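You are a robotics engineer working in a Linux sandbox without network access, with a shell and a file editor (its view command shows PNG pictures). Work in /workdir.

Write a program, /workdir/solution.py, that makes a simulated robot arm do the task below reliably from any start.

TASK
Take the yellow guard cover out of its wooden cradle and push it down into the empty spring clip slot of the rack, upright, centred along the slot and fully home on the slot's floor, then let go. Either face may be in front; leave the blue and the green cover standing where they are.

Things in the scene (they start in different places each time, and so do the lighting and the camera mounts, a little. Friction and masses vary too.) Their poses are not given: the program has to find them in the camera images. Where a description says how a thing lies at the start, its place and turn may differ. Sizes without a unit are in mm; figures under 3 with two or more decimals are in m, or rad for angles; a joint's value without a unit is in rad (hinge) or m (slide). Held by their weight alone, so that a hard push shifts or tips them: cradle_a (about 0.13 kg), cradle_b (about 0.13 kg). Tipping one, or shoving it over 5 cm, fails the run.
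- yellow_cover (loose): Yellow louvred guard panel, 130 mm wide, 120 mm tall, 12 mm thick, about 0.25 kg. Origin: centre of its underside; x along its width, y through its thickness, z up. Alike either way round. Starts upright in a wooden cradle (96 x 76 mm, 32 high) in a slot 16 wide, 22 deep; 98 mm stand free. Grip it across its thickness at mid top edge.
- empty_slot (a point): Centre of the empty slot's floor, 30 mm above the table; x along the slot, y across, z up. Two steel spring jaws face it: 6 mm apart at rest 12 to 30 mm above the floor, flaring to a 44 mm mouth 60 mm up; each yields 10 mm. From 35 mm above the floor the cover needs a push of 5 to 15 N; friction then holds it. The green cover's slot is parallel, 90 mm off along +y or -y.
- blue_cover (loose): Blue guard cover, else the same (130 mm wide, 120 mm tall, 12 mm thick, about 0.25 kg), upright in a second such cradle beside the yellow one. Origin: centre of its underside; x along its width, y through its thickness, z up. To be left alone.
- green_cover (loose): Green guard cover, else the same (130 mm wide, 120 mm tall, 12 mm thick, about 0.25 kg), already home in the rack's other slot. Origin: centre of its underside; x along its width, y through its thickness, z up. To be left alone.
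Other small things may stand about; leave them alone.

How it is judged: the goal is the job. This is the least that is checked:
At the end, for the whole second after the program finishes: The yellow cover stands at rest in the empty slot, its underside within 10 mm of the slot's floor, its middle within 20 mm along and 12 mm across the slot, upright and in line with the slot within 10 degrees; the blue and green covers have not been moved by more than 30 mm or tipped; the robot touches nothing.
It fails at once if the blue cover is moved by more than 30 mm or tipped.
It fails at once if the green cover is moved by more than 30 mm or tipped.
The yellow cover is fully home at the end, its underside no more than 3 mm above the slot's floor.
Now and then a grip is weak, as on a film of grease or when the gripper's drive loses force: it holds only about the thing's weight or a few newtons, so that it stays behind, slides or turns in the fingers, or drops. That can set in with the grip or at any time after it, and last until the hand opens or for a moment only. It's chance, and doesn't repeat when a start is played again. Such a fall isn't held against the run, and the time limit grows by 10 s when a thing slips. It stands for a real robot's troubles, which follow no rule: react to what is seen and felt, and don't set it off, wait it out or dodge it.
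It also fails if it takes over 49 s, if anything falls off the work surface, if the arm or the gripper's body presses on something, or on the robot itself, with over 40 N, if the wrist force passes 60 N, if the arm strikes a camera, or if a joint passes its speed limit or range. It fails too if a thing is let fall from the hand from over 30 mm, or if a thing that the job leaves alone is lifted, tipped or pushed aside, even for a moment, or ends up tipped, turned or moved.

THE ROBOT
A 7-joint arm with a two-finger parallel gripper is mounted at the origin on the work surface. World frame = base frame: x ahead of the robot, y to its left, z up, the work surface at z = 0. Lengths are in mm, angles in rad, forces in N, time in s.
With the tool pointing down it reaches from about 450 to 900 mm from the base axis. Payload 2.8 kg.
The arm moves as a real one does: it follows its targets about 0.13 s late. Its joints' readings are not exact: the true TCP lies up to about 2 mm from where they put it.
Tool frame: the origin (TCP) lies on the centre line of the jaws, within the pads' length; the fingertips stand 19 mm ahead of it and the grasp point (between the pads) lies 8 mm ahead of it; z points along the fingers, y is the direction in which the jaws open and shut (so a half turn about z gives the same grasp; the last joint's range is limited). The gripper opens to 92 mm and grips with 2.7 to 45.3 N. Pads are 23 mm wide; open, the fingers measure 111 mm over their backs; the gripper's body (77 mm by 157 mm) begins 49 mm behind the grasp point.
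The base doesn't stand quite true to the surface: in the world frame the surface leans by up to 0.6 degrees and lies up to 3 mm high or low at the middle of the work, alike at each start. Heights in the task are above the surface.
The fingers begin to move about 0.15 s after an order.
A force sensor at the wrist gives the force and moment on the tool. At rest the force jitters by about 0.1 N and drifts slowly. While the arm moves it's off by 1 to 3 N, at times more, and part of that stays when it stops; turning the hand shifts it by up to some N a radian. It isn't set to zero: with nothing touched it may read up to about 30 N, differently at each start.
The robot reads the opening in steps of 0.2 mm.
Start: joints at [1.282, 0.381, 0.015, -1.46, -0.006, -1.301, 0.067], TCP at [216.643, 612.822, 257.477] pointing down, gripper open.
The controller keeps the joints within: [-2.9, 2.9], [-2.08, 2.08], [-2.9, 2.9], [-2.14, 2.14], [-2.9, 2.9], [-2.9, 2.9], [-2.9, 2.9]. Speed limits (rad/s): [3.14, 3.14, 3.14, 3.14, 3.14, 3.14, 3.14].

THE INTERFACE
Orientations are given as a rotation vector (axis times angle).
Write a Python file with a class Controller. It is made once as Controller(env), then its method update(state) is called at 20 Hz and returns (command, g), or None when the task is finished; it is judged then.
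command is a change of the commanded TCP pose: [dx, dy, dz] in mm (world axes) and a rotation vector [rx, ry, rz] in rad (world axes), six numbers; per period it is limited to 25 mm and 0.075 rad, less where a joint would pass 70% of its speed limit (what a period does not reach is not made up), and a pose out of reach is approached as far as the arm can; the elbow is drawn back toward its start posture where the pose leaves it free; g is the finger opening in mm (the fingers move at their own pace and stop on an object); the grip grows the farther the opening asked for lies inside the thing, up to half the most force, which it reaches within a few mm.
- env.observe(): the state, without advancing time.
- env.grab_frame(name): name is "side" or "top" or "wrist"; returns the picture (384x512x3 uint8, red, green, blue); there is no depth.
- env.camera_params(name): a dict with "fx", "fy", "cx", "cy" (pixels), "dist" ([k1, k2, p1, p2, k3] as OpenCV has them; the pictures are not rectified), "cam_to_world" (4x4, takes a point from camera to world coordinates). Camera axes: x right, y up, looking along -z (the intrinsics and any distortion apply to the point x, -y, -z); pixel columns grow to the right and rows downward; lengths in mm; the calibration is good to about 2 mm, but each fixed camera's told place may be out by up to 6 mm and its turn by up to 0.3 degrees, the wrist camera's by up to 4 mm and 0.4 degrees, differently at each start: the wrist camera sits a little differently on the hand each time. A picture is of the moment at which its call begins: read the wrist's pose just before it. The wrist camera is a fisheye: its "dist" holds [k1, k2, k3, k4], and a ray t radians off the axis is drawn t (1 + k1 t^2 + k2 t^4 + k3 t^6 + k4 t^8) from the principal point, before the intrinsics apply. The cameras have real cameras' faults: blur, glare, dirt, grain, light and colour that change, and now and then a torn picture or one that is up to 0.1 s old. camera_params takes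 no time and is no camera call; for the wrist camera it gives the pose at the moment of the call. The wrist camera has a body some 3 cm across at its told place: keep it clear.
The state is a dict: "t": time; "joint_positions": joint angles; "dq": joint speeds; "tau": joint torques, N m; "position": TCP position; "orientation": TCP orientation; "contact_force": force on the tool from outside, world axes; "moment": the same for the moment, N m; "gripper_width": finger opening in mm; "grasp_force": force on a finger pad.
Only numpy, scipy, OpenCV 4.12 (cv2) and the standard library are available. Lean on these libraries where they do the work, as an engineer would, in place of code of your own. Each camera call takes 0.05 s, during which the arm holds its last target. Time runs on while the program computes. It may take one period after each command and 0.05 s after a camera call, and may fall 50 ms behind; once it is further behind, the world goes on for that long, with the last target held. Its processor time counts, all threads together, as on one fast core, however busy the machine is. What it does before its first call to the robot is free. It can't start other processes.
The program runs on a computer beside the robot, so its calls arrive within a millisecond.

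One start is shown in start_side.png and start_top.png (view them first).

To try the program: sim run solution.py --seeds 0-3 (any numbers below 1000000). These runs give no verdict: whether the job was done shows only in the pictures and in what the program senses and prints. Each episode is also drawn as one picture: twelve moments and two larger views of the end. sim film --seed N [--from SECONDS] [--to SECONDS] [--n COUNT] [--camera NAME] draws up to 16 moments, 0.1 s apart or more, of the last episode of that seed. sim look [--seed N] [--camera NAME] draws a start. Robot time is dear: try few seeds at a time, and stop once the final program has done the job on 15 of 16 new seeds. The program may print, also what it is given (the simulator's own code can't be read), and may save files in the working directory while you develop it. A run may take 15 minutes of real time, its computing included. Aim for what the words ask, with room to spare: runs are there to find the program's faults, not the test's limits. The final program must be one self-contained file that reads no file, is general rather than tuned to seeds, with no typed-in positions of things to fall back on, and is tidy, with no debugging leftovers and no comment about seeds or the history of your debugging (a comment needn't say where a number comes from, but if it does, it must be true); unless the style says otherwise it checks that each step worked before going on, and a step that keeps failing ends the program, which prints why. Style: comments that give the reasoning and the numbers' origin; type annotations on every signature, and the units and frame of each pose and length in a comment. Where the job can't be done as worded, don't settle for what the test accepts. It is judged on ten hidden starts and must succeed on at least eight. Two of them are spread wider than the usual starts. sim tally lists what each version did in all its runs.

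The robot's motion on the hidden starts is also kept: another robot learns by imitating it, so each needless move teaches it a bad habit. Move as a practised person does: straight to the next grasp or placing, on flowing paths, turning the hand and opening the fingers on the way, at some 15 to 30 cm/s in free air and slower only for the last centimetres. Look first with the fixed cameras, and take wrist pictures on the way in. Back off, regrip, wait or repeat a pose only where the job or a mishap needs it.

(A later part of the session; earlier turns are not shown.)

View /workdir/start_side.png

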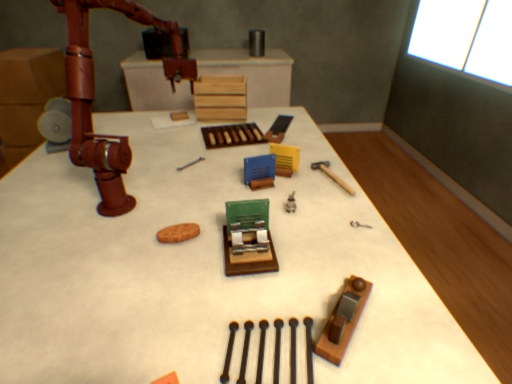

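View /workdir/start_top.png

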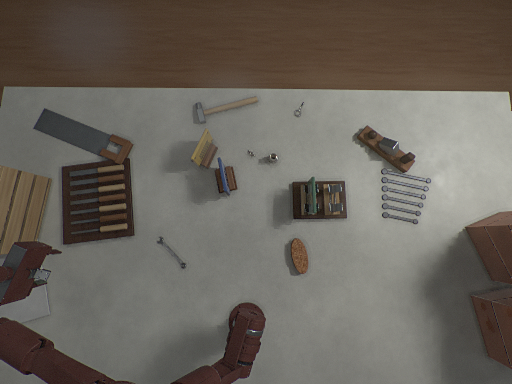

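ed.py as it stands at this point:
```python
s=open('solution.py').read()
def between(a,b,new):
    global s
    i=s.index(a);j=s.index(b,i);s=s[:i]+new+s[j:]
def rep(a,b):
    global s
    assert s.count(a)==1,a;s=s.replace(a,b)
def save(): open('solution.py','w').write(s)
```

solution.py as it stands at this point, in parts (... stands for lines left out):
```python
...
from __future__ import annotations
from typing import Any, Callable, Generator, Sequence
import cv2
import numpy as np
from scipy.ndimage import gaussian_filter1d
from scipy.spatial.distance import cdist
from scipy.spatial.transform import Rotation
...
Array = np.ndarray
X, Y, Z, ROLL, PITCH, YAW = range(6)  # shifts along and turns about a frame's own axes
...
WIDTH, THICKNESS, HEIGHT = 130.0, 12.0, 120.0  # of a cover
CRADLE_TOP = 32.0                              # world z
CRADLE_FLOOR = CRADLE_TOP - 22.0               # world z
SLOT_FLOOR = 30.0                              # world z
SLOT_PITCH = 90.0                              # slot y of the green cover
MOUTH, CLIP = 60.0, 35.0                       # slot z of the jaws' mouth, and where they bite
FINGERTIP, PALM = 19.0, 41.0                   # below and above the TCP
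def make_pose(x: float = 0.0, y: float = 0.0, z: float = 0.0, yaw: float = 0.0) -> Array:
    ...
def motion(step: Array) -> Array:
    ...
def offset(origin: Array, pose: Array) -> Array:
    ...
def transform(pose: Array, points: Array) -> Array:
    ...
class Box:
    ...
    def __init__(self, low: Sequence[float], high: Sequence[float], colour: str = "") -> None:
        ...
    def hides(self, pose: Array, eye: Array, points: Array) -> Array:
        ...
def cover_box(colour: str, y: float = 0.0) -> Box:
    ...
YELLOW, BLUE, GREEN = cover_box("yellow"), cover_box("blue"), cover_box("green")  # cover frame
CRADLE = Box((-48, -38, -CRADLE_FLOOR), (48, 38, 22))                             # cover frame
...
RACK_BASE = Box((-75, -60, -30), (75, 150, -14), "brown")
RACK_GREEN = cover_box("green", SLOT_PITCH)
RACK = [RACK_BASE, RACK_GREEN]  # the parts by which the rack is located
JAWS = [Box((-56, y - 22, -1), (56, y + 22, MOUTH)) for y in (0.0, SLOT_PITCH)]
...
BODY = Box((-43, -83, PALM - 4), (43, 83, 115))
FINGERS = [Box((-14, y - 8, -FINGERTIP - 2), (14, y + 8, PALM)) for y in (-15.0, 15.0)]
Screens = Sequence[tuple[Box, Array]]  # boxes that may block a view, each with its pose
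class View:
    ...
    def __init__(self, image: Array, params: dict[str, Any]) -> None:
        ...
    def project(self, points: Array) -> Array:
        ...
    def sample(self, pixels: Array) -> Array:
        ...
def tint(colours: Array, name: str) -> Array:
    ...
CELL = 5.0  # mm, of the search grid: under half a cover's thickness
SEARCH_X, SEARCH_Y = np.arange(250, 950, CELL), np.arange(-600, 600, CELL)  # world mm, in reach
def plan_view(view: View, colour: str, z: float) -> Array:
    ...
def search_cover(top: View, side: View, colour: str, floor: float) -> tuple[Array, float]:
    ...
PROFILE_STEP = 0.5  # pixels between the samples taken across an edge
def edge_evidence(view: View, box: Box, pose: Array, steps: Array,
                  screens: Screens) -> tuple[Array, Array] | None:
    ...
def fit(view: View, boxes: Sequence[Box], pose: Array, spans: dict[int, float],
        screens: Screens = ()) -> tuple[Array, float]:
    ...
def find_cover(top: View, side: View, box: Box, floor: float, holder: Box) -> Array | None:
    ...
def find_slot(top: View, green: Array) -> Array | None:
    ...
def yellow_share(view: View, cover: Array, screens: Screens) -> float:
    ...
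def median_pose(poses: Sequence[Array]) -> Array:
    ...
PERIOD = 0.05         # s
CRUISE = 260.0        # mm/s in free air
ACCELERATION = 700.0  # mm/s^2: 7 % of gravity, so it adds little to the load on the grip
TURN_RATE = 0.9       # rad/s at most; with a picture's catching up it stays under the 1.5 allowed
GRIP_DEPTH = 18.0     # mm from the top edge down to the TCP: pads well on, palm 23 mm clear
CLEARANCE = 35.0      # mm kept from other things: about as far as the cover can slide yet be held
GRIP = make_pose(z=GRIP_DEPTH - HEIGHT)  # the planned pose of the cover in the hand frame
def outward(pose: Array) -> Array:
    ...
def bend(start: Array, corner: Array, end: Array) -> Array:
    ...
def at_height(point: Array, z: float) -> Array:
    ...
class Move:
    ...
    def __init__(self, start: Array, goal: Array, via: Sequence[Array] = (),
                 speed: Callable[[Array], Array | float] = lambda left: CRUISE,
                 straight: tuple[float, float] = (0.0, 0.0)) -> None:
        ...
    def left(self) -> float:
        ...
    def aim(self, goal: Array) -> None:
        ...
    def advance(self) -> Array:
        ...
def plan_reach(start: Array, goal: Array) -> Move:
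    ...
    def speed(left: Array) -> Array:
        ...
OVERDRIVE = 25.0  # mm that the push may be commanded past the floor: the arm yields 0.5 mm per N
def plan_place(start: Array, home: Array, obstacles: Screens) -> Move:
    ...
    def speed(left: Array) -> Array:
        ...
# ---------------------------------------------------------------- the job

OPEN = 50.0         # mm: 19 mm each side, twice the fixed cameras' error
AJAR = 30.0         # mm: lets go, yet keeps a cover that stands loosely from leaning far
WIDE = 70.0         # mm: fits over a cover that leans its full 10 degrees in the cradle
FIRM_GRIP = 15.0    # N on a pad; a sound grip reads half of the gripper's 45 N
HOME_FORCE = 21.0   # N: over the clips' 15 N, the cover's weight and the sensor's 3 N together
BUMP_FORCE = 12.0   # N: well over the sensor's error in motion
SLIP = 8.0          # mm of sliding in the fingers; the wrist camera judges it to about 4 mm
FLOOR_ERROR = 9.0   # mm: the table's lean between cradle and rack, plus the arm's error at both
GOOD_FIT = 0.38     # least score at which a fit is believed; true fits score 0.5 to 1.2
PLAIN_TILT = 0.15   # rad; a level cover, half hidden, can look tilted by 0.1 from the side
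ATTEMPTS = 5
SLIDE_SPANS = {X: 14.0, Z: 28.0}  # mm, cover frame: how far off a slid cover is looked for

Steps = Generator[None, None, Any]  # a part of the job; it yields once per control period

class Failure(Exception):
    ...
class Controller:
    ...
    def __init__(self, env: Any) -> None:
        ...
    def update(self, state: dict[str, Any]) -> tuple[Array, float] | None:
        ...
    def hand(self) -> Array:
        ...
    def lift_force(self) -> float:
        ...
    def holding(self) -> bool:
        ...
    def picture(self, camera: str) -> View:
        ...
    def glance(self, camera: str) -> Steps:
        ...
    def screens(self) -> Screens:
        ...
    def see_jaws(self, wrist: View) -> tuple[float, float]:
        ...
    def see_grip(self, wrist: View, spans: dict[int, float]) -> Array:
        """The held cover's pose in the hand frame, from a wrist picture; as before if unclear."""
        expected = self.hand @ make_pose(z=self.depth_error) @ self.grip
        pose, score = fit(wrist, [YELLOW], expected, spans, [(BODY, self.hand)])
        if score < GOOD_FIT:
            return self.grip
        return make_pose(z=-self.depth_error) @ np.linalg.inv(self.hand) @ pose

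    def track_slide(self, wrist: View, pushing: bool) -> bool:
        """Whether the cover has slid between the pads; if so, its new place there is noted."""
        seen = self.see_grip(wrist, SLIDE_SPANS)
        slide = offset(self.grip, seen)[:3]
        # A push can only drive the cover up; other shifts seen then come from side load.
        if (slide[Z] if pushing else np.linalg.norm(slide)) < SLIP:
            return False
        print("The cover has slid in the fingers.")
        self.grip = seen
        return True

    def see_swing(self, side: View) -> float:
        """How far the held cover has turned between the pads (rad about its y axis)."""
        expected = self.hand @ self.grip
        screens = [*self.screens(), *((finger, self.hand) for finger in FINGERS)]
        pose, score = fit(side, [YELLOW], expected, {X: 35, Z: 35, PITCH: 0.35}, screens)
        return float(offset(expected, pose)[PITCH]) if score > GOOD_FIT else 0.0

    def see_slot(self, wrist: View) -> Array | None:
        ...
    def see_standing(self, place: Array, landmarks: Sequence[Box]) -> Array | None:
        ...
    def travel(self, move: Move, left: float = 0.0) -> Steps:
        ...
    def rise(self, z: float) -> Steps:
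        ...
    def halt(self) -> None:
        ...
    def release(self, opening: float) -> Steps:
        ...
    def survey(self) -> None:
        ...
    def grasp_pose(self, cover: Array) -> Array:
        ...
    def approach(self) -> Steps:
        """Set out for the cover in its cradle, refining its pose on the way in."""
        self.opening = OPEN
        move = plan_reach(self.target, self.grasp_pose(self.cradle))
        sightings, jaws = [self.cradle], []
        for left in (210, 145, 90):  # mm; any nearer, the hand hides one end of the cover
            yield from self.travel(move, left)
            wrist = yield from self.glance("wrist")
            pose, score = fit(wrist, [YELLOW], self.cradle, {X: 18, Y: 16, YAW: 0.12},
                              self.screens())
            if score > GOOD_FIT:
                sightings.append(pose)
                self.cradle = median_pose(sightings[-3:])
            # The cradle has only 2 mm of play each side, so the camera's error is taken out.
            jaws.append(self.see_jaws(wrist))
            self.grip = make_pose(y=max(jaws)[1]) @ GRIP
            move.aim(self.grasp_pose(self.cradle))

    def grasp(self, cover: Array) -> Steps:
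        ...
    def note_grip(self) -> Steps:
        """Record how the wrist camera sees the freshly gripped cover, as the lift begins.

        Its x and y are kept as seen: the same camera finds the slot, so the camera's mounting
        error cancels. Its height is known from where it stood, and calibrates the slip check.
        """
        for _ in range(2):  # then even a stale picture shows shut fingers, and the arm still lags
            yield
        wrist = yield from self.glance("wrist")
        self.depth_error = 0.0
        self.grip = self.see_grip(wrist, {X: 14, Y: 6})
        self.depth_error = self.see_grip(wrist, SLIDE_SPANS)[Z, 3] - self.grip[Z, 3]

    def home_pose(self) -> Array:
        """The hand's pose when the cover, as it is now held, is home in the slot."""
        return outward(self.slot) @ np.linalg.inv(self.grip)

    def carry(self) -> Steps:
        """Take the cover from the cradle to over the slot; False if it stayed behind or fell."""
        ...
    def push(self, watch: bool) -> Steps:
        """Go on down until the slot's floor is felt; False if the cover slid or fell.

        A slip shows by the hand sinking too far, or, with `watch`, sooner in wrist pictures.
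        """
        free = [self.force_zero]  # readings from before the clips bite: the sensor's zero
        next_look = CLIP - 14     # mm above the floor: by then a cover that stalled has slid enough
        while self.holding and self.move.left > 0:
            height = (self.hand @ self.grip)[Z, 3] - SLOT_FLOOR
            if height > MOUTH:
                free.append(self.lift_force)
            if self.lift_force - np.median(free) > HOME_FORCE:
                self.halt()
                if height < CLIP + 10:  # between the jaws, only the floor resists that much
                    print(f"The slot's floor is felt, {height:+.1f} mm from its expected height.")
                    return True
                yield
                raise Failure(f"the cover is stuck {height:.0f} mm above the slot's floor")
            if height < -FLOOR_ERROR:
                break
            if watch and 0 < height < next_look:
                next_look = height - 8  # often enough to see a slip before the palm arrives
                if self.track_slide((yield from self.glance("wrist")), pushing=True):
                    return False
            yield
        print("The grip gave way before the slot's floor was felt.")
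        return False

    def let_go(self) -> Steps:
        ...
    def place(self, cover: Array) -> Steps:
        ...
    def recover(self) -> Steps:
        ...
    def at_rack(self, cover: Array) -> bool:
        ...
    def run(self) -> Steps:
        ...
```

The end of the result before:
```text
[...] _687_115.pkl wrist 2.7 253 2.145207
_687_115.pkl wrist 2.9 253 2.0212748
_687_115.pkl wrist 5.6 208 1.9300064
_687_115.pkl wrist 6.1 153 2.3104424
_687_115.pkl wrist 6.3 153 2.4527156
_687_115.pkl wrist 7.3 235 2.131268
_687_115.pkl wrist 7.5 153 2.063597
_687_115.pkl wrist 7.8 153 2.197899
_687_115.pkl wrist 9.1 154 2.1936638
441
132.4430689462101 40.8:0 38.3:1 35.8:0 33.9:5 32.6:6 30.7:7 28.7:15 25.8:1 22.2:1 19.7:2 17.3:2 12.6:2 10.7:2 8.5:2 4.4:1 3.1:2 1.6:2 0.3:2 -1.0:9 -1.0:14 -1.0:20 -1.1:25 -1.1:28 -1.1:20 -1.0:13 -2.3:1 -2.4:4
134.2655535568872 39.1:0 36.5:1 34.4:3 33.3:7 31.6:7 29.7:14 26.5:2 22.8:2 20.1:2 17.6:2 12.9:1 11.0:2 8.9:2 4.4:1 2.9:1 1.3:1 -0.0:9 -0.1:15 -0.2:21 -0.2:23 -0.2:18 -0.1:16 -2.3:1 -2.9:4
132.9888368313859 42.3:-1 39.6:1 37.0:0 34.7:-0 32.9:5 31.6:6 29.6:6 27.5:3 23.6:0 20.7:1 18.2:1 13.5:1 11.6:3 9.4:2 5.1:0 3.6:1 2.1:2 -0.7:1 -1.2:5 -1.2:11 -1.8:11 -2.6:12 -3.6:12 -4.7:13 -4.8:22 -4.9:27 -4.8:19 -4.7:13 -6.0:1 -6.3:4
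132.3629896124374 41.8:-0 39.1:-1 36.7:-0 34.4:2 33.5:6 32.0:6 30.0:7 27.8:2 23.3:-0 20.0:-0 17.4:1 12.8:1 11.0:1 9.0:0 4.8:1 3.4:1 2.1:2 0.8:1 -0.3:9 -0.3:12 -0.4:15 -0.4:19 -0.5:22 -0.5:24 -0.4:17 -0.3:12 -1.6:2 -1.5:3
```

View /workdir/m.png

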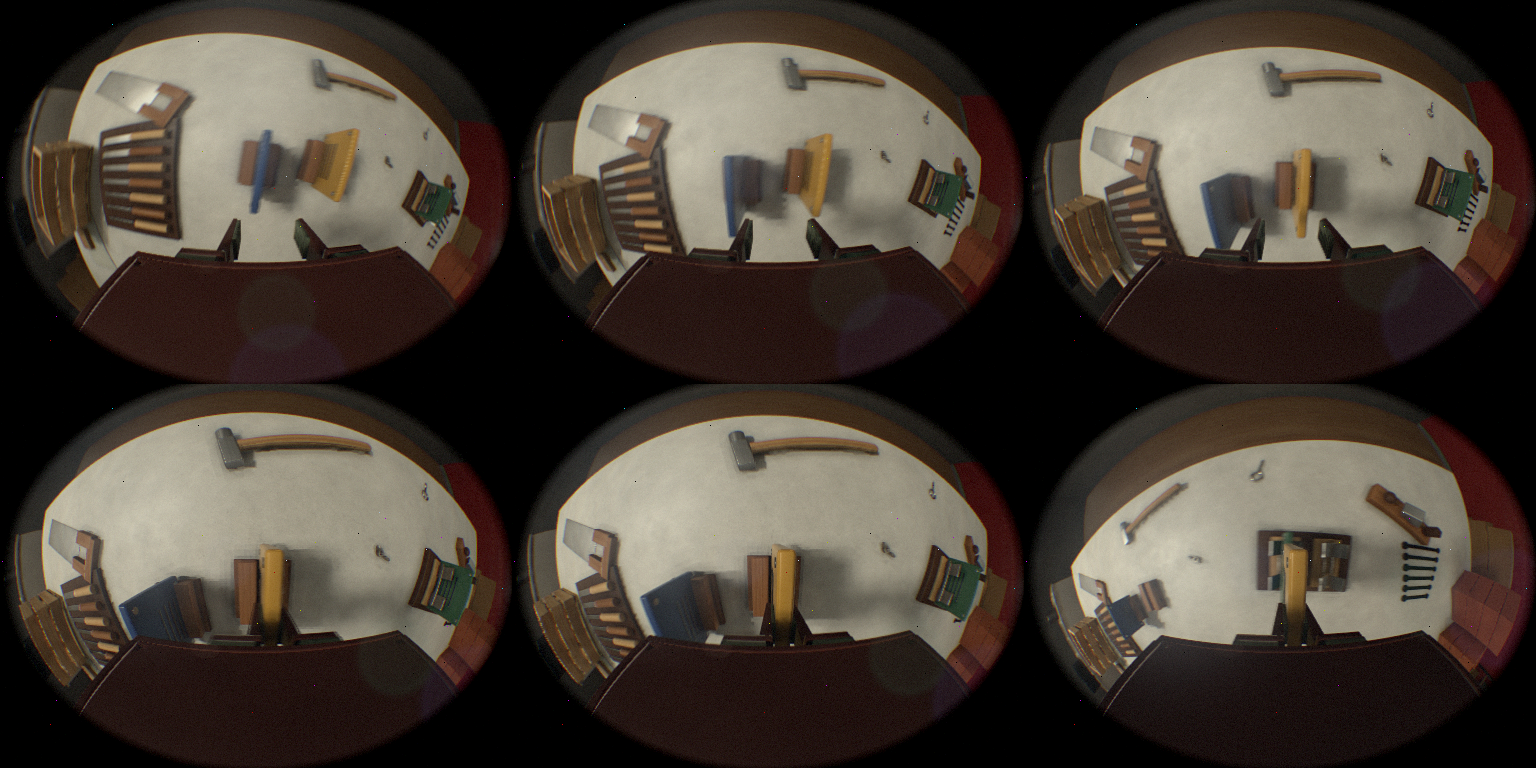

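```bash
cd /workdir; cat > t12.py <<'E'
import pickle,glob,cv2,numpy as np,dbg
from solution import *
for pat in ('510_289','577_190','564_31','474_-8'):
    f=sorted(glob.glob('data/r_*%s.pkl'%pat))[-1]
    d=pickle.load(open(f,'rb'));R=outward(d['slot'])[:3,:3];c=[i for i,l in enumerate(d['log']) if l[3]=='carry'][0];z0=d['log'][c][0]['position'][2]+20
    k=[i for i,l in enumerate(d['log']) if l[3]=='push'];W=np.array([np.r_[l[0]['contact_force']@R,l[0]['moment']@R] for l in d['log']]);w0=np.median(W[k[:6]],0)
    print(pat,z0)
    for i in list(range(c-2,c+5))+list(range(k[12],k[-1]+3)):
        st=d['log'][i][0];h=motion(np.r_[st['position'],st['orientation']])@np.diag([1,-1,-1,1.]);z=st['position'][2]-z0
        if i<k[0] or z>22 or z<6: print('  %.2f %5.1f'%(st['t'],z),W[i]-(w0 if i>k[0] else W[c-3]),np.degrees(offset(outward(d['slot']),h)[3:5]),'%.1f'%st['grasp_force'])
E
python3 t12.py
```

```text
510_289 132.9888368313859
  3.25 -19.3 [ 0.71  0.15  0.39  0.01 -0.    0.  ] [-0.17 -0.16] 0.0
  3.30 -19.7 [0.46 0.47 0.53 0.01 0.   0.  ] [-0.19 -0.13] 0.0
  3.35 -20.0 [-0.41  0.85  4.62 -0.12 -0.07  0.  ] [-0.22 -0.11] 22.6
  3.40 -20.0 [0.38 0.37 1.65 0.01 0.01 0.  ] [-0.24 -0.1 ] 22.6
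  3.45 -20.0 [ 0.35  0.18 -0.58  0.01 -0.    0.01] [-0.22 -0.11] 22.6
  3.50 -19.7 [ 0.58  0.67 -3.29  0.03 -0.02  0.01] [-0.24 -0.05] 22.6
  3.60 -14.9 [-0.53 -0.74 -2.95  0.03  0.02  0.  ] [-0.32  0.15] 22.7
  7.10  37.0 [-0.21  0.09  0.2   0.   -0.   -0.  ] [ 0.05 -0.15] 22.6
  7.15  34.7 [-0.94  0.27 -0.25  0.01 -0.01  0.  ] [ 0.04 -0.14] 22.6
  7.20  32.9 [-0.73  0.54  4.53  0.    0.02 -0.01] [ 0.08 -0.05] 22.7
  7.25  31.6 [-1.44  0.35  5.99  0.02  0.13 -0.05] [ 0.06 -0.04] 22.7
  7.30  29.6 [-1.29  0.57  5.97  0.04  0.11 -0.06] [ 0.03 -0.11] 22.7
  7.35  27.5 [-1.    0.97  3.22 -0.01  0.02 -0.08] [-0.01 -0.22] 22.7
  7.40  23.6 [ 0.47  0.83  0.1   0.04 -0.03 -0.09] [-0.01 -0.27] 22.7
  7.80   5.1 [-0.62  0.44  0.48  0.03 -0.03 -0.13] [ 0.05 -0.09] 22.7
  7.85   3.6 [ 0.18  0.46  1.07  0.03  0.01 -0.13] [ 0.04 -0.09] 22.7
  7.90   2.1 [ 0.03  0.68  1.54  0.03 -0.01 -0.14] [ 0.04 -0.09] 22.7
  8.00  -0.7 [-0.43  0.66  0.68  0.03 -0.01 -0.14] [ 0.05 -0.09] 22.7
  8.05  -1.2 [-0.3   0.64  4.72  0.06 -0.02 -0.14] [ 0.06 -0.04] 22.7
  8.10  -1.2 [-1.98  1.73 11.32  0.31  0.28 -0.15] [ 0.07 -0.01] 22.7
  8.15  -1.8 [-1.53  2.53 11.05  0.45  0.25 -0.13] [ 0.08 -0.07] 22.7
  8.20  -2.6 [-1.72  1.96 12.15  0.43  0.21 -0.13] [ 0.06 -0.13] 22.7
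  8.25  -3.6 [-1.42  1.93 11.57  0.43  0.15 -0.14] [ 0.05 -0.18] 22.7
  8.30  -4.7 [-1.06  2.21 12.52  0.42  0.11 -0.15] [ 0.04 -0.22] 22.7
  8.35  -4.8 [-3.91  4.11 21.7   0.83  0.59 -0.14] [ 0.04 -0.21] 22.7
  8.40  -4.9 [-6.06  5.44 26.63  1.14  0.95 -0.11] [ 0.04 -0.19] 22.7
577_190 132.4714741231325
  3.73 -19.1 [-0.03  0.39 -0.3   0.    0.01 -0.  ] [-0.22 -0.14] 0.0
  3.78 -19.6 [-0.59  1.05 -0.13  0.    0.   -0.01] [-0.24 -0.1 ] 0.0
  3.83 -20.0 [-1.07  3.18  2.66 -0.06 -0.07 -0.01] [-0.25 -0.08] 22.7
  3.88 -20.0 [ 0.13  0.85 -0.14 -0.03 -0.07  0.  ] [-0.27 -0.1 ] 22.6
  3.93 -20.0 [ 0.42  1.3  -2.6   0.06 -0.05 -0.  ] [-0.25 -0.08] 22.6
  3.98 -19.5 [ 0.42  1.88 -4.02  0.08  0.    0.  ] [-0.25 -0.03] 22.6
  4.08 -14.4 [ 0.75  0.2  -3.93  0.05  0.02  0.  ] [-0.33  0.13] 22.6
  7.43  36.3 [-0.65 -0.7   0.11  0.01  0.01  0.  ] [ 0.06 -0.16] 22.6
  7.48  33.9 [-0.24 -0.05  0.46  0.2  -0.   -0.07] [ 0.08 -0.16] 22.7
  7.53  32.8 [-0.33  0.13  5.58  0.13 -0.01 -0.02] [ 0.07 -0.13] 22.6
  7.58  31.5 [-0.7   0.39  6.96  0.18  0.05 -0.02] [ 0.07 -0.12] 22.7
  7.63  29.4 [-0.62  0.38  6.69  0.22  0.03 -0.01] [ 0.07 -0.18] 22.7
  7.68  27.3 [-0.43 -0.14  7.59  0.25 -0.   -0.01] [ 0.06 -0.24] 22.7
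  7.73  24.1 [-0.84  0.37  0.97  0.23 -0.05 -0.01] [ 0.07 -0.28] 22.6
  8.13   4.4 [-0.74  1.02  1.51  0.22 -0.05 -0.01] [0.1  0.01] 22.6
  8.18   3.1 [-0.46  0.31  1.82  0.23 -0.04 -0.01] [0.1  0.03] 22.6
  8.23   1.7 [-0.78  1.01  1.56  0.23 -0.04 -0.  ] [0.1  0.04] 22.6
  8.28   0.4 [-1.29  1.    1.4   0.25  0.02 -0.  ] [0.1  0.03] 22.6
  8.38  -2.3 [-0.93  0.97  1.41  0.25  0.03 -0.  ] [ 0.09 -0.01] 22.6
  8.43  -2.9 [-2.92  1.6   5.61  0.43  0.28  0.  ] [ 0.09 -0.01] 22.7
  8.48  -3.0 [-4.52  2.19 10.95  0.57  0.56 -0.  ] [ 0.07 -0.06] 22.7
  8.53  -3.1 [-5.77  3.14 14.92  0.68  0.76  0.  ] [ 0.04 -0.13] 22.7
  8.58  -3.1 [-6.81  3.11 18.08  0.79  1.   -0.01] [ 0.02 -0.19] 22.7
  8.63  -3.2 [-7.82  3.35 22.31  0.88  1.24 -0.  ] [-0.   -0.24] 22.7
  8.68  -3.2 [-8.32  4.05 25.26  0.96  1.4  -0.  ] [-0.02 -0.29] 22.7
564_31 132.10132603768312
  4.42 -19.3 [ 0.36 -0.12  0.11 -0.   -0.01 -0.  ] [-0.22 -0.09] 0.0
  4.47 -19.9 [-0.24  0.1  -0.27 -0.   -0.01 -0.  ] [-0.24 -0.04] 0.0
  4.53 -20.0 [ 0.13  0.13 -1.04  0.17  0.04 -0.01] [-0.24 -0.03] 22.6
  4.58 -20.0 [-0.03  0.32 -1.08  0.07 -0.04 -0.  ] [-0.22 -0.04] 22.6
  4.62 -20.0 [-0.09 -0.01 -3.25 -0.01 -0.01 -0.  ] [-0.22 -0.02] 22.6
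  4.67 -19.3 [ 0.49  0.37 -3.7   0.01 -0.03 -0.  ] [-0.22 -0.  ] 22.6
  4.78 -13.9 [ 0.5  -0.54 -2.75 -0.01 -0.   -0.01] [-0.26  0.17] 22.6
  7.67  37.5 [ 0.08  0.19  1.14 -0.25  0.   -0.  ] [ 0.   -0.22] 22.7
  7.72  36.2 [ 0.55  0.44  5.02  0.08  0.05 -0.09] [ 0.04 -0.22] 22.7
  7.78  34.7 [ 0.91 -0.23  5.55  0.1   0.04 -0.1 ] [ 0.06 -0.18] 22.7
  7.83  32.6 [ 0.36  0.26  6.26  0.13  0.2  -0.13] [ 0.05 -0.18] 22.7
  7.88  29.9 [ 1.55  1.24  1.77  0.09 -0.03 -0.2 ] [ 0.04 -0.31] 22.7
  7.92  25.7 [ 0.74  1.47 -0.9   0.05 -0.12 -0.22] [ 0.06 -0.34] 22.7
  7.97  22.8 [-0.61  1.08 -0.53  0.06 -0.03 -0.25] [ 0.07 -0.23] 22.7
  8.38   5.5 [-0.77  1.01  0.28  0.11 -0.02 -0.31] [ 0.08 -0.09] 22.7
  8.43   4.1 [-1.02  0.68  0.8   0.13 -0.02 -0.31] [ 0.08 -0.08] 22.7
  8.47   2.7 [-0.67  1.48  4.32  0.17 -0.1  -0.3 ] [ 0.08 -0.08] 22.7
  8.53   2.5 [-1.34  1.36  7.46  0.28  0.38 -0.33] [ 0.07 -0.07] 22.7
  8.62   2.3 [-5.14  3.1  17.39  0.69  1.12 -0.29] [ 0.06 -0.1 ] 22.7
  8.68   2.3 [-5.88  3.21 20.65  0.77  1.28 -0.29] [ 0.03 -0.16] 22.7
  8.72   2.3 [-6.84  3.95 24.3   0.85  1.46 -0.27] [-0.01 -0.23] 22.7
  8.78   2.2 [-6.8   3.97 26.46  0.9   1.51 -0.26] [-0.04 -0.3 ] 22.7
474_-8 132.4430689462101
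  4.41 -19.5 [-0.26  0.28  0.23  0.   -0.02  0.  ] [-0.27 -0.05] 0.0
  4.46 -20.0 [-0.28 -0.32  0.03  0.01 -0.01  0.  ] [-0.29 -0.01] 0.0
  4.51 -20.0 [ 0.46 -0.43 -0.74 -0.15  0.01  0.01] [-0.29 -0.01] 22.6
  4.56 -20.0 [ 0.62 -0.02 -1.53  0.01 -0.06 -0.  ] [-0.29 -0.01] 22.6
  4.61 -19.9 [-0.32 -0.25 -2.32  0.    0.01  0.01] [-0.28  0.  ] 22.6
  4.66 -19.0 [ 0.27  0.17 -2.68  0.02 -0.05  0.  ] [-0.28 -0.01] 22.6
  4.76 -13.7 [ 0.05  0.15 -2.83  0.02  0.   -0.  ] [-0.32  0.19] 22.6
  7.41  35.8 [ 0.3   0.22  0.23  0.01 -0.01 -0.  ] [ 0.14 -0.18] 22.6
  7.46  33.9 [-0.09  0.35  4.62 -0.01  0.02  0.24] [ 0.09 -0.17] 22.6
  7.51  32.6 [-0.46 -0.41  6.   -0.03  0.03  0.23] [ 0.1  -0.15] 22.6
  7.56  30.7 [ 0.   -0.24  6.93 -0.09  0.05  0.26] [ 0.09 -0.15] 22.6
  7.61  28.7 [-1.32  0.29 14.79  0.09  0.17  0.26] [-0.01 -0.12] 22.6
  7.66  25.8 [-0.71  0.48  1.09 -0.17  0.07  0.33] [-0.08 -0.28] 22.7
  7.71  22.2 [ 0.58 -0.25  1.41 -0.27 -0.1   0.36] [ 0.04 -0.27] 22.7
  8.11   4.4 [-0.58 -0.24  1.33 -0.09 -0.06  0.37] [ 0.12 -0.12] 22.7
  8.16   3.1 [-0.58 -0.21  2.02 -0.08 -0.02  0.37] [ 0.11 -0.12] 22.7
  8.21   1.6 [-0.45 -0.05  1.97 -0.06 -0.03  0.37] [ 0.11 -0.12] 22.7
  8.26   0.3 [-0.41 -0.56  1.82 -0.05 -0.02  0.38] [ 0.11 -0.13] 22.7
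  8.36  -1.0 [-0.09  0.38  9.09  0.02  0.04  0.36] [ 0.11 -0.1 ] 22.7
  8.41  -1.0 [-1.74  1.55 14.09  0.25  0.38  0.35] [ 0.11 -0.07] 22.7
  8.46  -1.0 [-4.06  2.37 19.74  0.52  0.78  0.34] [ 0.11 -0.08] 22.7
  8.51  -1.1 [-6.41  3.11 25.15  0.75  1.11  0.33] [ 0.1  -0.09] 22.7
  8.56  -1.1 [-6.88  3.8  27.63  0.86  1.18  0.35] [ 0.03 -0.14] 22.7
```

```bash
cd /workdir; python3 - <<'E'
from ed import *
between('    def track_slide','    def see_swing','''    def track_slide(self, wrist: View, pushing: bool) -> Steps:
        """Whether the cover has slid between the pads; if so, its new place there is noted."""
        for confirming in (False, True):  # one faulty picture must not cause a regrip
            if confirming:
                wrist = self.picture("wrist")
            seen = self.see_grip(wrist, SLIDE_SPANS)
            slide = offset(self.grip, seen)[:3]
            # A push can only drive the cover up; other shifts seen then come from side load.
            if (slide[Z] if pushing else np.linalg.norm(slide)) < SLIP:
                return False
        print("The cover has slid in the fingers.")
        self.grip = seen
        return True

'''.replace('-> Steps','-> bool'))
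between('''        wrist = yield from self.glance("wrist")
        self.depth_error = 0.0''','    def home_pose','''        expected = self.grip
        for _ in range(2):  # look again if the picture is at odds with the fingertips' middle
            wrist = yield from self.glance("wrist")
            self.grip, self.depth_error = expected, 0.0
            self.grip = self.see_grip(wrist, {X: 14, Y: 6})
            self.depth_error = self.see_grip(wrist, SLIDE_SPANS)[Z, 3] - self.grip[Z, 3]
            if abs(self.grip[Y, 3] - expected[Y, 3]) < 1.2 and abs(self.depth_error) < SLIP:
                return

''')
rep('''            if self.lift_force - np.median(free) > HOME_FORCE:
''','''            # A stop higher than expected may be a snag or a low corner, so lean harder on that.
            enough = np.interp(height, (0, 2), (HOME_FORCE, HARD_PUSH))
            if self.lift_force - np.median(free) > enough:
''')
rep('BUMP_FORCE =',"HARD_PUSH = 29.0    # N: twice the clips' most, yet only half of what the wrist may bear\nBUMP_FORCE =")
rep("twice the clips' most, yet only half","about twice the clips' most, yet under half")
rep("true fits score 0.5 to 1.2","clear fits score 0.5 to 1.2")
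save()
E
python3 -m pyflakes solution.py; awk 'length>100' solution.py
(cat solution.py wrap.txt; echo MODE=1; cat fault.txt) > devf.py; sim run devf.py --seeds 214|grep -v drawn
sim run solution.py --seeds 400-407 | grep -v drawn; sim tally | tail -1
```

```text
seed 214: ran (12.22 s, 0.32 s of it while the program computed)
  peaks (forces smoothed over 0.04 s; joint_speed as a share of its limit): {'wrist_N': 30.52, 'joint_speed': 0.22}
  printed:
    The cover has slid in the fingers.
    The slot's floor is felt, +1.5 mm from its expected height.
    The yellow cover is home.
    slot [ 617.2 -235.9   30.    14.4] cradle [482.5 105.2  10.    3.1]
1 run
seed 400: ran (9.69 s, 0.29 s of it while the program computed)
  peaks (forces smoothed over 0.04 s; joint_speed as a share of its limit): {'wrist_N': 27.69, 'joint_speed': 0.4}
  printed:
    The slot's floor is felt, -4.0 mm from its expected height.
    The yellow cover is home.
seed 401: ran (10.04 s, 0.19 s of it while the program computed)
  peaks (forces smoothed over 0.04 s; joint_speed as a share of its limit): {'wrist_N': 23.01, 'joint_speed': 0.34}
  printed:
    The slot's floor is felt, -0.1 mm from its expected height.
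    The yellow cover is home.
seed 402: ran (10.86 s, 0.36 s of it while the program computed)
  peaks (forces smoothed over 0.04 s; joint_speed as a share of its limit): {'wrist_N': 20.9, 'joint_speed': 0.37}
  printed:
    The slot's floor is felt, -0.6 mm from its expected height.
    The yellow cover is home.
seed 403: ran (9.49 s, 0.24 s of it while the program computed)
  peaks (forces smoothed over 0.04 s; joint_speed as a share of its limit): {'wrist_N': 24.02, 'joint_speed': 0.24}
  printed:
    The slot's floor is felt, -1.0 mm from its expected height.
    The yellow cover is home.
seed 404: ran (10.32 s, 0.17 s of it while the program computed)
  peaks (forces smoothed over 0.04 s; joint_speed as a share of its limit): {'wrist_N': 21.31, 'joint_speed': 0.28}
  printed:
    The slot's floor is felt, -1.1 mm from its expected height.
    The yellow cover is home.
seed 405: ran (9.9 s, 0.2 s of it while the program computed)
  peaks (forces smoothed over 0.04 s; joint_speed as a share of its limit): {'wrist_N': 24.41, 'joint_speed': 0.31}
  printed:
    The slot's floor is felt, -0.5 mm from its expected height.
    The yellow cover is home.
seed 406: ran (10.11 s, 0.21 s of it while the program computed)
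  peaks (forces smoothed over 0.04 s; joint_speed as a share of its limit): {'wrist_N': 25.63, 'joint_speed': 0.26}
  printed:
    The slot's floor is felt, -1.4 mm from its expected height.
    The yellow cover is home.
seed 407: ran (10.01 s, 0.31 s of it while the program computed)
  peaks (forces smoothed over 0.04 s; joint_speed as a share of its limit): {'wrist_N': 23.48, 'joint_speed': 0.27}
  printed:
    The slot's floor is felt, -2.9 mm from its expected height.
    The yellow cover is home.
8 run
version 20, solution.py as it stands: 8 runs, on seeds 400-407; peak wrist force 28 N, highest fall 0 mm, largest shift of a thing to be left alone 2 mm
```

```bash
cd /workdir; sim run solution.py --seeds 408-415 | grep -v drawn; sim tally | tail -1; rm -f m.png m2.png; python3 -c "
import cv2,glob,dbg,numpy as np
L=[];M=[]
for s in range(400,416):
    g=glob.glob('pics/film_*_%d.png'%s)
    if not g: continue
    im=cv2.imread(g[-1]);c=cv2.resize(im[830:960,190:410],None,fx=2.2,fy=2.2,interpolation=cv2.INTER_CUBIC);cv2.putText(c,str(s),(5,20),0,.7,(0,0,255),2);L.append(c)
    M.append(cv2.resize(np.hstack([im[60:175,95:215],im[510:625,995:1115]]),None,fx=2,fy=2,interpolation=cv2.INTER_CUBIC))
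dbg.mont(L,4);dbg.mont(M,4,'m2.png')"
```

View /workdir/m.png

View /workdir/m2.png

```text
seed 408: ran (10.42 s, 0.27 s of it while the program computed)
  peaks (forces smoothed over 0.04 s; joint_speed as a share of its limit): {'wrist_N': 20.81, 'joint_speed': 0.31}
  printed:
    The slot's floor is felt, -0.6 mm from its expected height.
    The yellow cover is home.
seed 409: ran (11.52 s, 0.17 s of it while the program computed)
  peaks (forces smoothed over 0.04 s; joint_speed as a share of its limit): {'wrist_N': 24.25, 'joint_speed': 0.21}
  printed:
    The slot's floor is felt, -1.6 mm from its expected height.
    The yellow cover is home.
seed 410: ran (9.82 s, 0.27 s of it while the program computed)
  peaks (forces smoothed over 0.04 s; joint_speed as a share of its limit): {'wrist_N': 20.66, 'joint_speed': 0.19}
  printed:
    The slot's floor is felt, -0.9 mm from its expected height.
    The yellow cover is home.
seed 411: ran (9.85 s, 0.25 s of it while the program computed)
  peaks (forces smoothed over 0.04 s; joint_speed as a share of its limit): {'wrist_N': 21.08, 'joint_speed': 0.22}
  printed:
    The slot's floor is felt, -0.5 mm from its expected height.
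    The yellow cover is home.
seed 412: ran (10.77 s, 0.22 s of it while the program computed)
  peaks (forces smoothed over 0.04 s; joint_speed as a share of its limit): {'wrist_N': 22.04, 'joint_speed': 0.19}
  printed:
    The slot's floor is felt, -1.4 mm from its expected height.
    The yellow cover is home.
seed 413: ran (11.31 s, 0.36 s of it while the program computed)
  peaks (forces smoothed over 0.04 s; joint_speed as a share of its limit): {'wrist_N': 20.53, 'joint_speed': 0.31}
  printed:
    The slot's floor is felt, -0.9 mm from its expected height.
    The yellow cover is home.
seed 414: ran (10.28 s, 0.18 s of it while the program computed)
  peaks (forces smoothed over 0.04 s; joint_speed as a share of its limit): {'wrist_N': 24.38, 'joint_speed': 0.49}
  printed:
    The slot's floor is felt, -1.0 mm from its expected height.
    The yellow cover is home.
seed 415: ran (10.67 s, 0.17 s of it while the program computed)
  peaks (forces smoothed over 0.04 s; joint_speed as a share of its limit): {'wrist_N': 25.06, 'joint_speed': 0.35}
  printed:
    The slot's floor is felt, -3.4 mm from its expected height.
    The yellow cover is home.
8 run
version 20, solution.py as it stands: 16 runs, on seeds 400-415; peak wrist force 28 N, highest fall 0 mm, largest shift of a thing to be left alone 7 mm
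```

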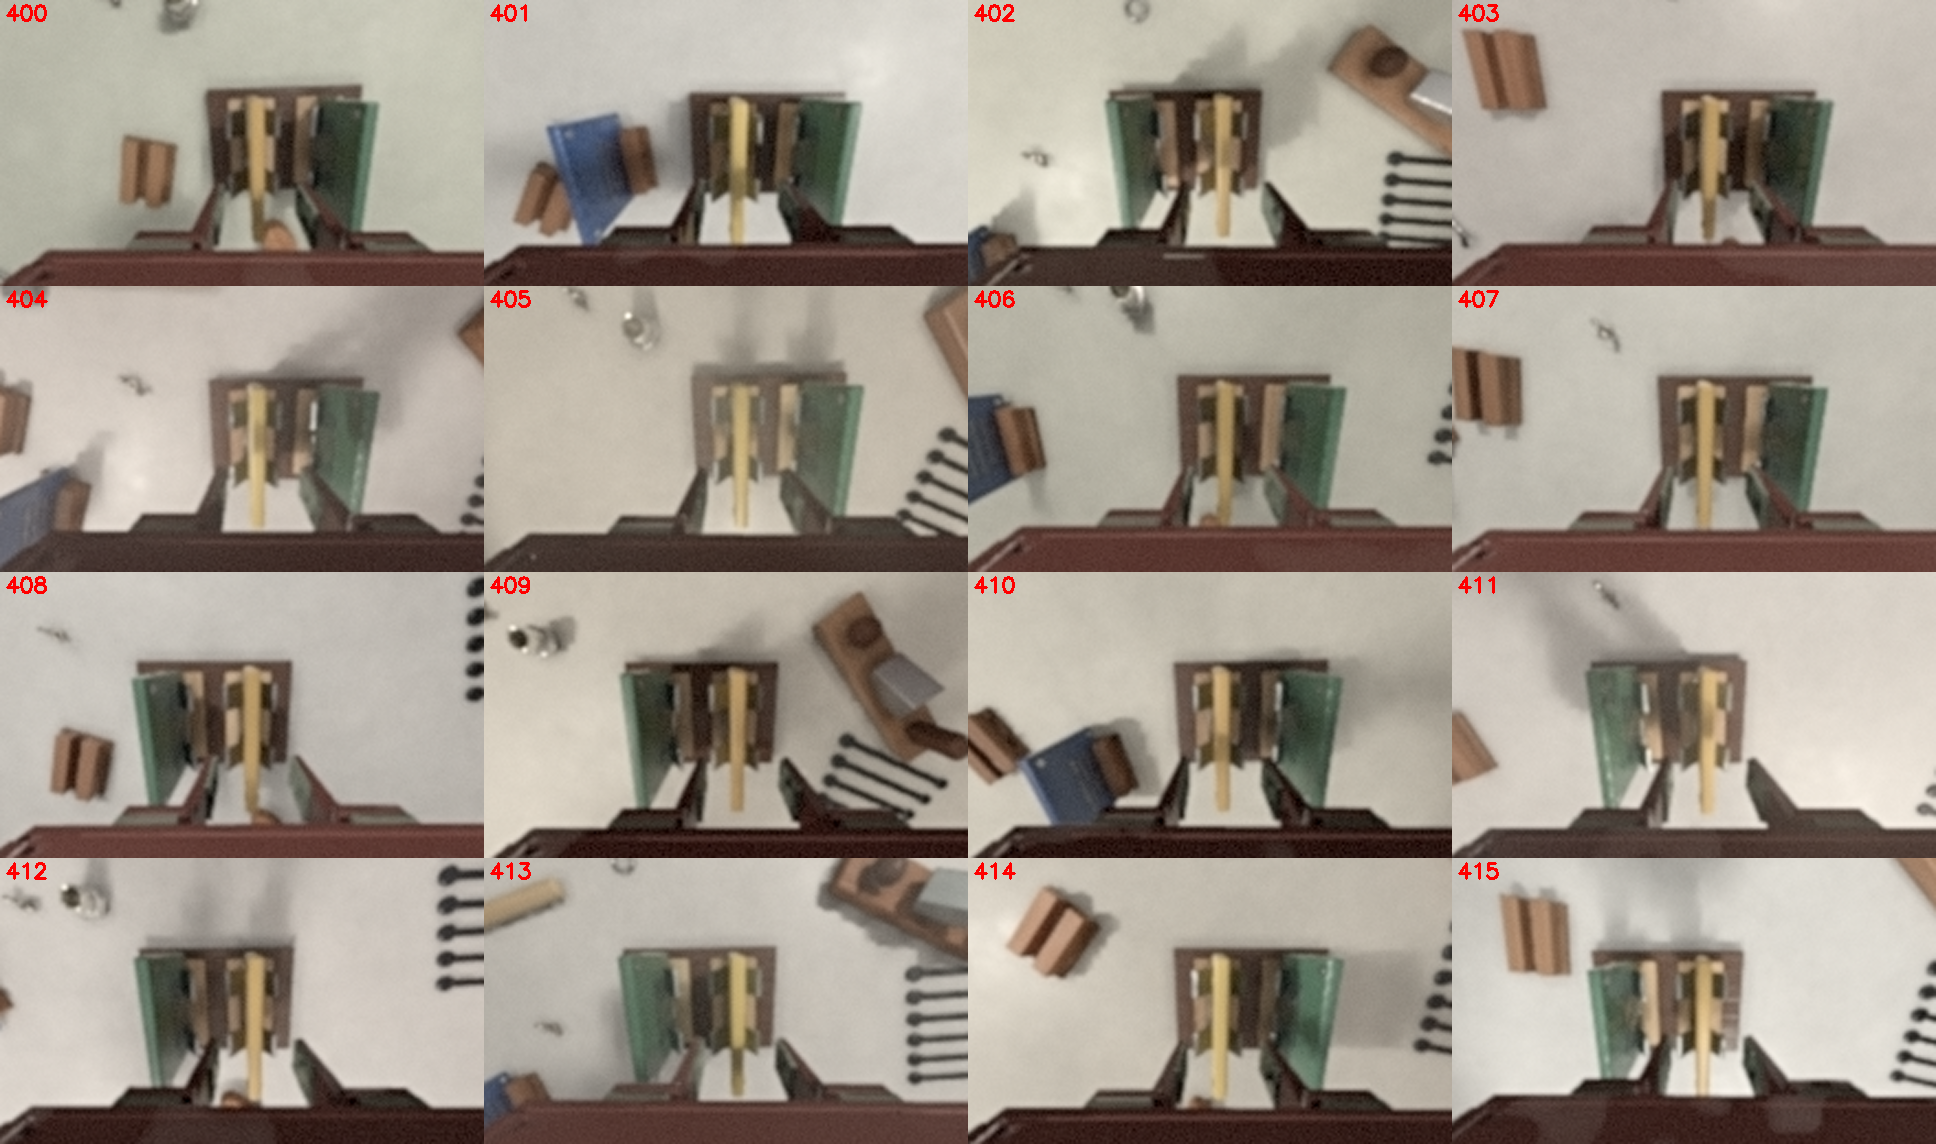

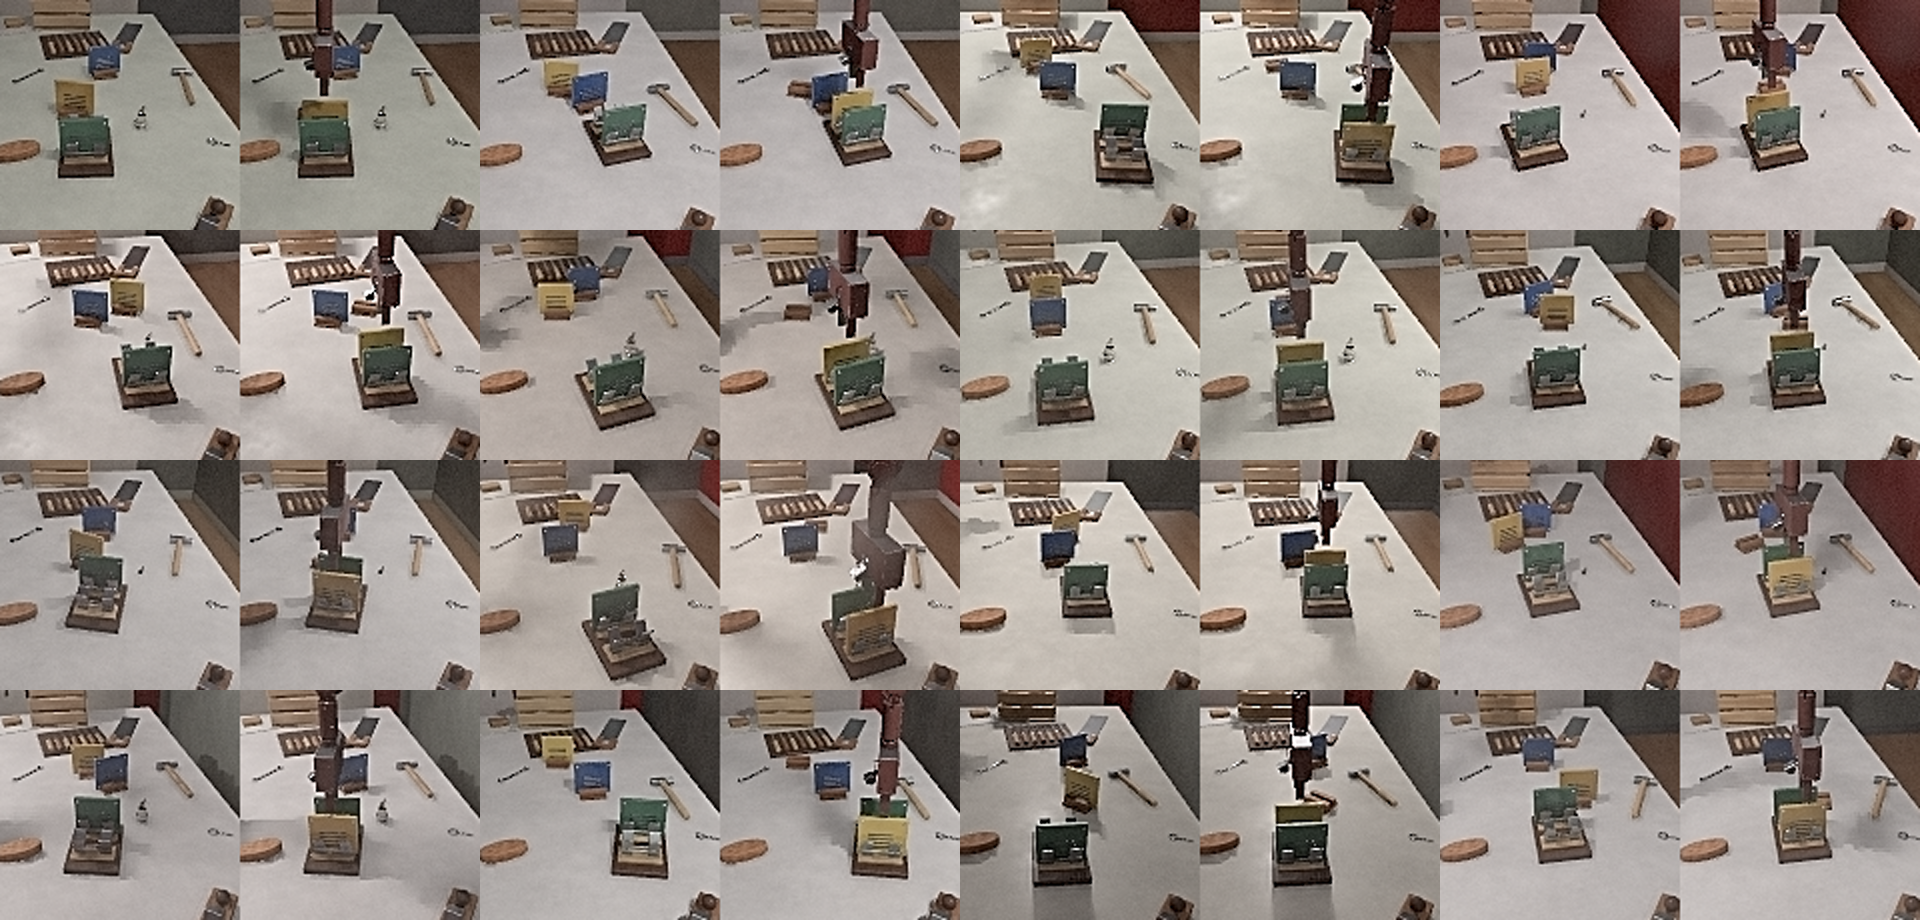

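```bash
cd /workdir; rm -f m.png fl.txt; for s in 408 409 410 411 412 413 414 415; do sim film --seed $s --n 2 --camera top | grep -o '/workdir.*png' >> fl.txt; done; python3 -c "
import cv2,dbg,numpy as np
L=[]
for f in open('fl.txt').read().split():
    im=cv2.imread(f);print(im.shape);w=im.shape[0]*4//3
    a,b=[cv2.resize(x,(1024,768),interpolation=cv2.INTER_CUBIC)[220:500,320:720] for x in (im[:,:w],im[:,w:2*w])]
    L.append(np.hstack([a,np.clip(128+2*(b.astype(int)-a),0,255).astype(np.uint8)]))
dbg.mont(L,2)"
```

View /workdir/m.png

```text
(450, 1200, 3)
(450, 1200, 3)
(450, 1200, 3)
(450, 1200, 3)
(450, 1200, 3)
(450, 1200, 3)
(450, 1200, 3)
(450, 1200, 3)
```

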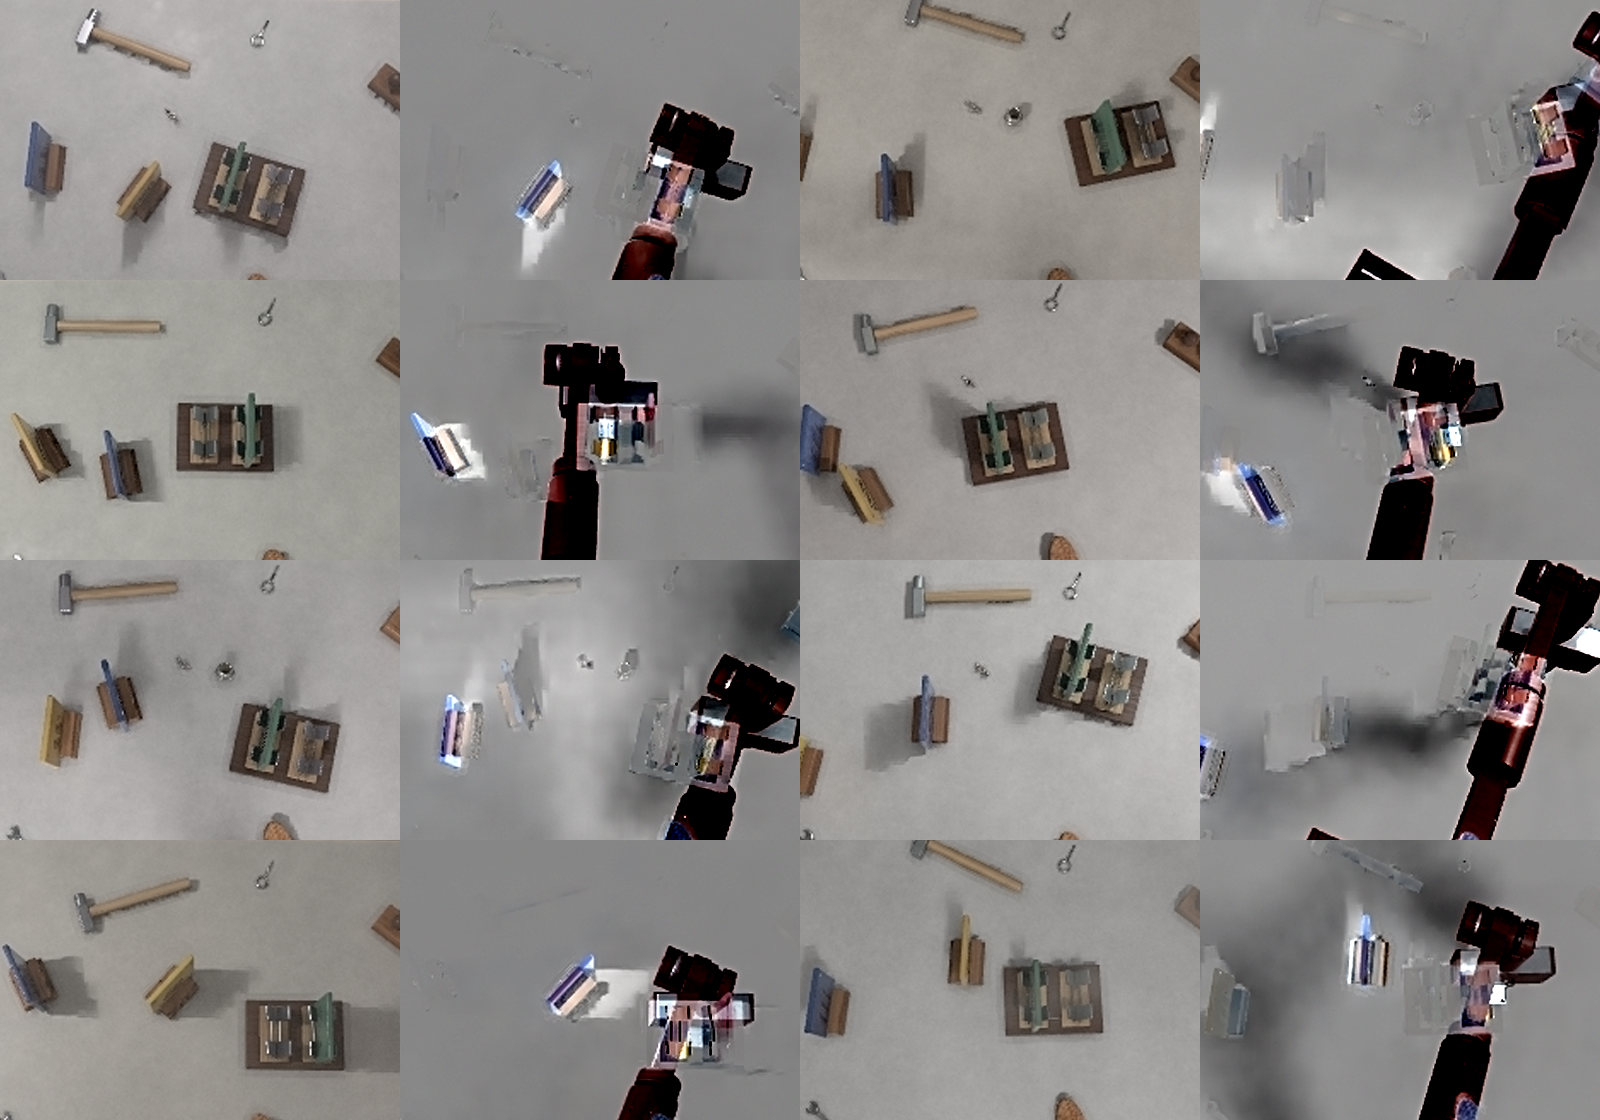

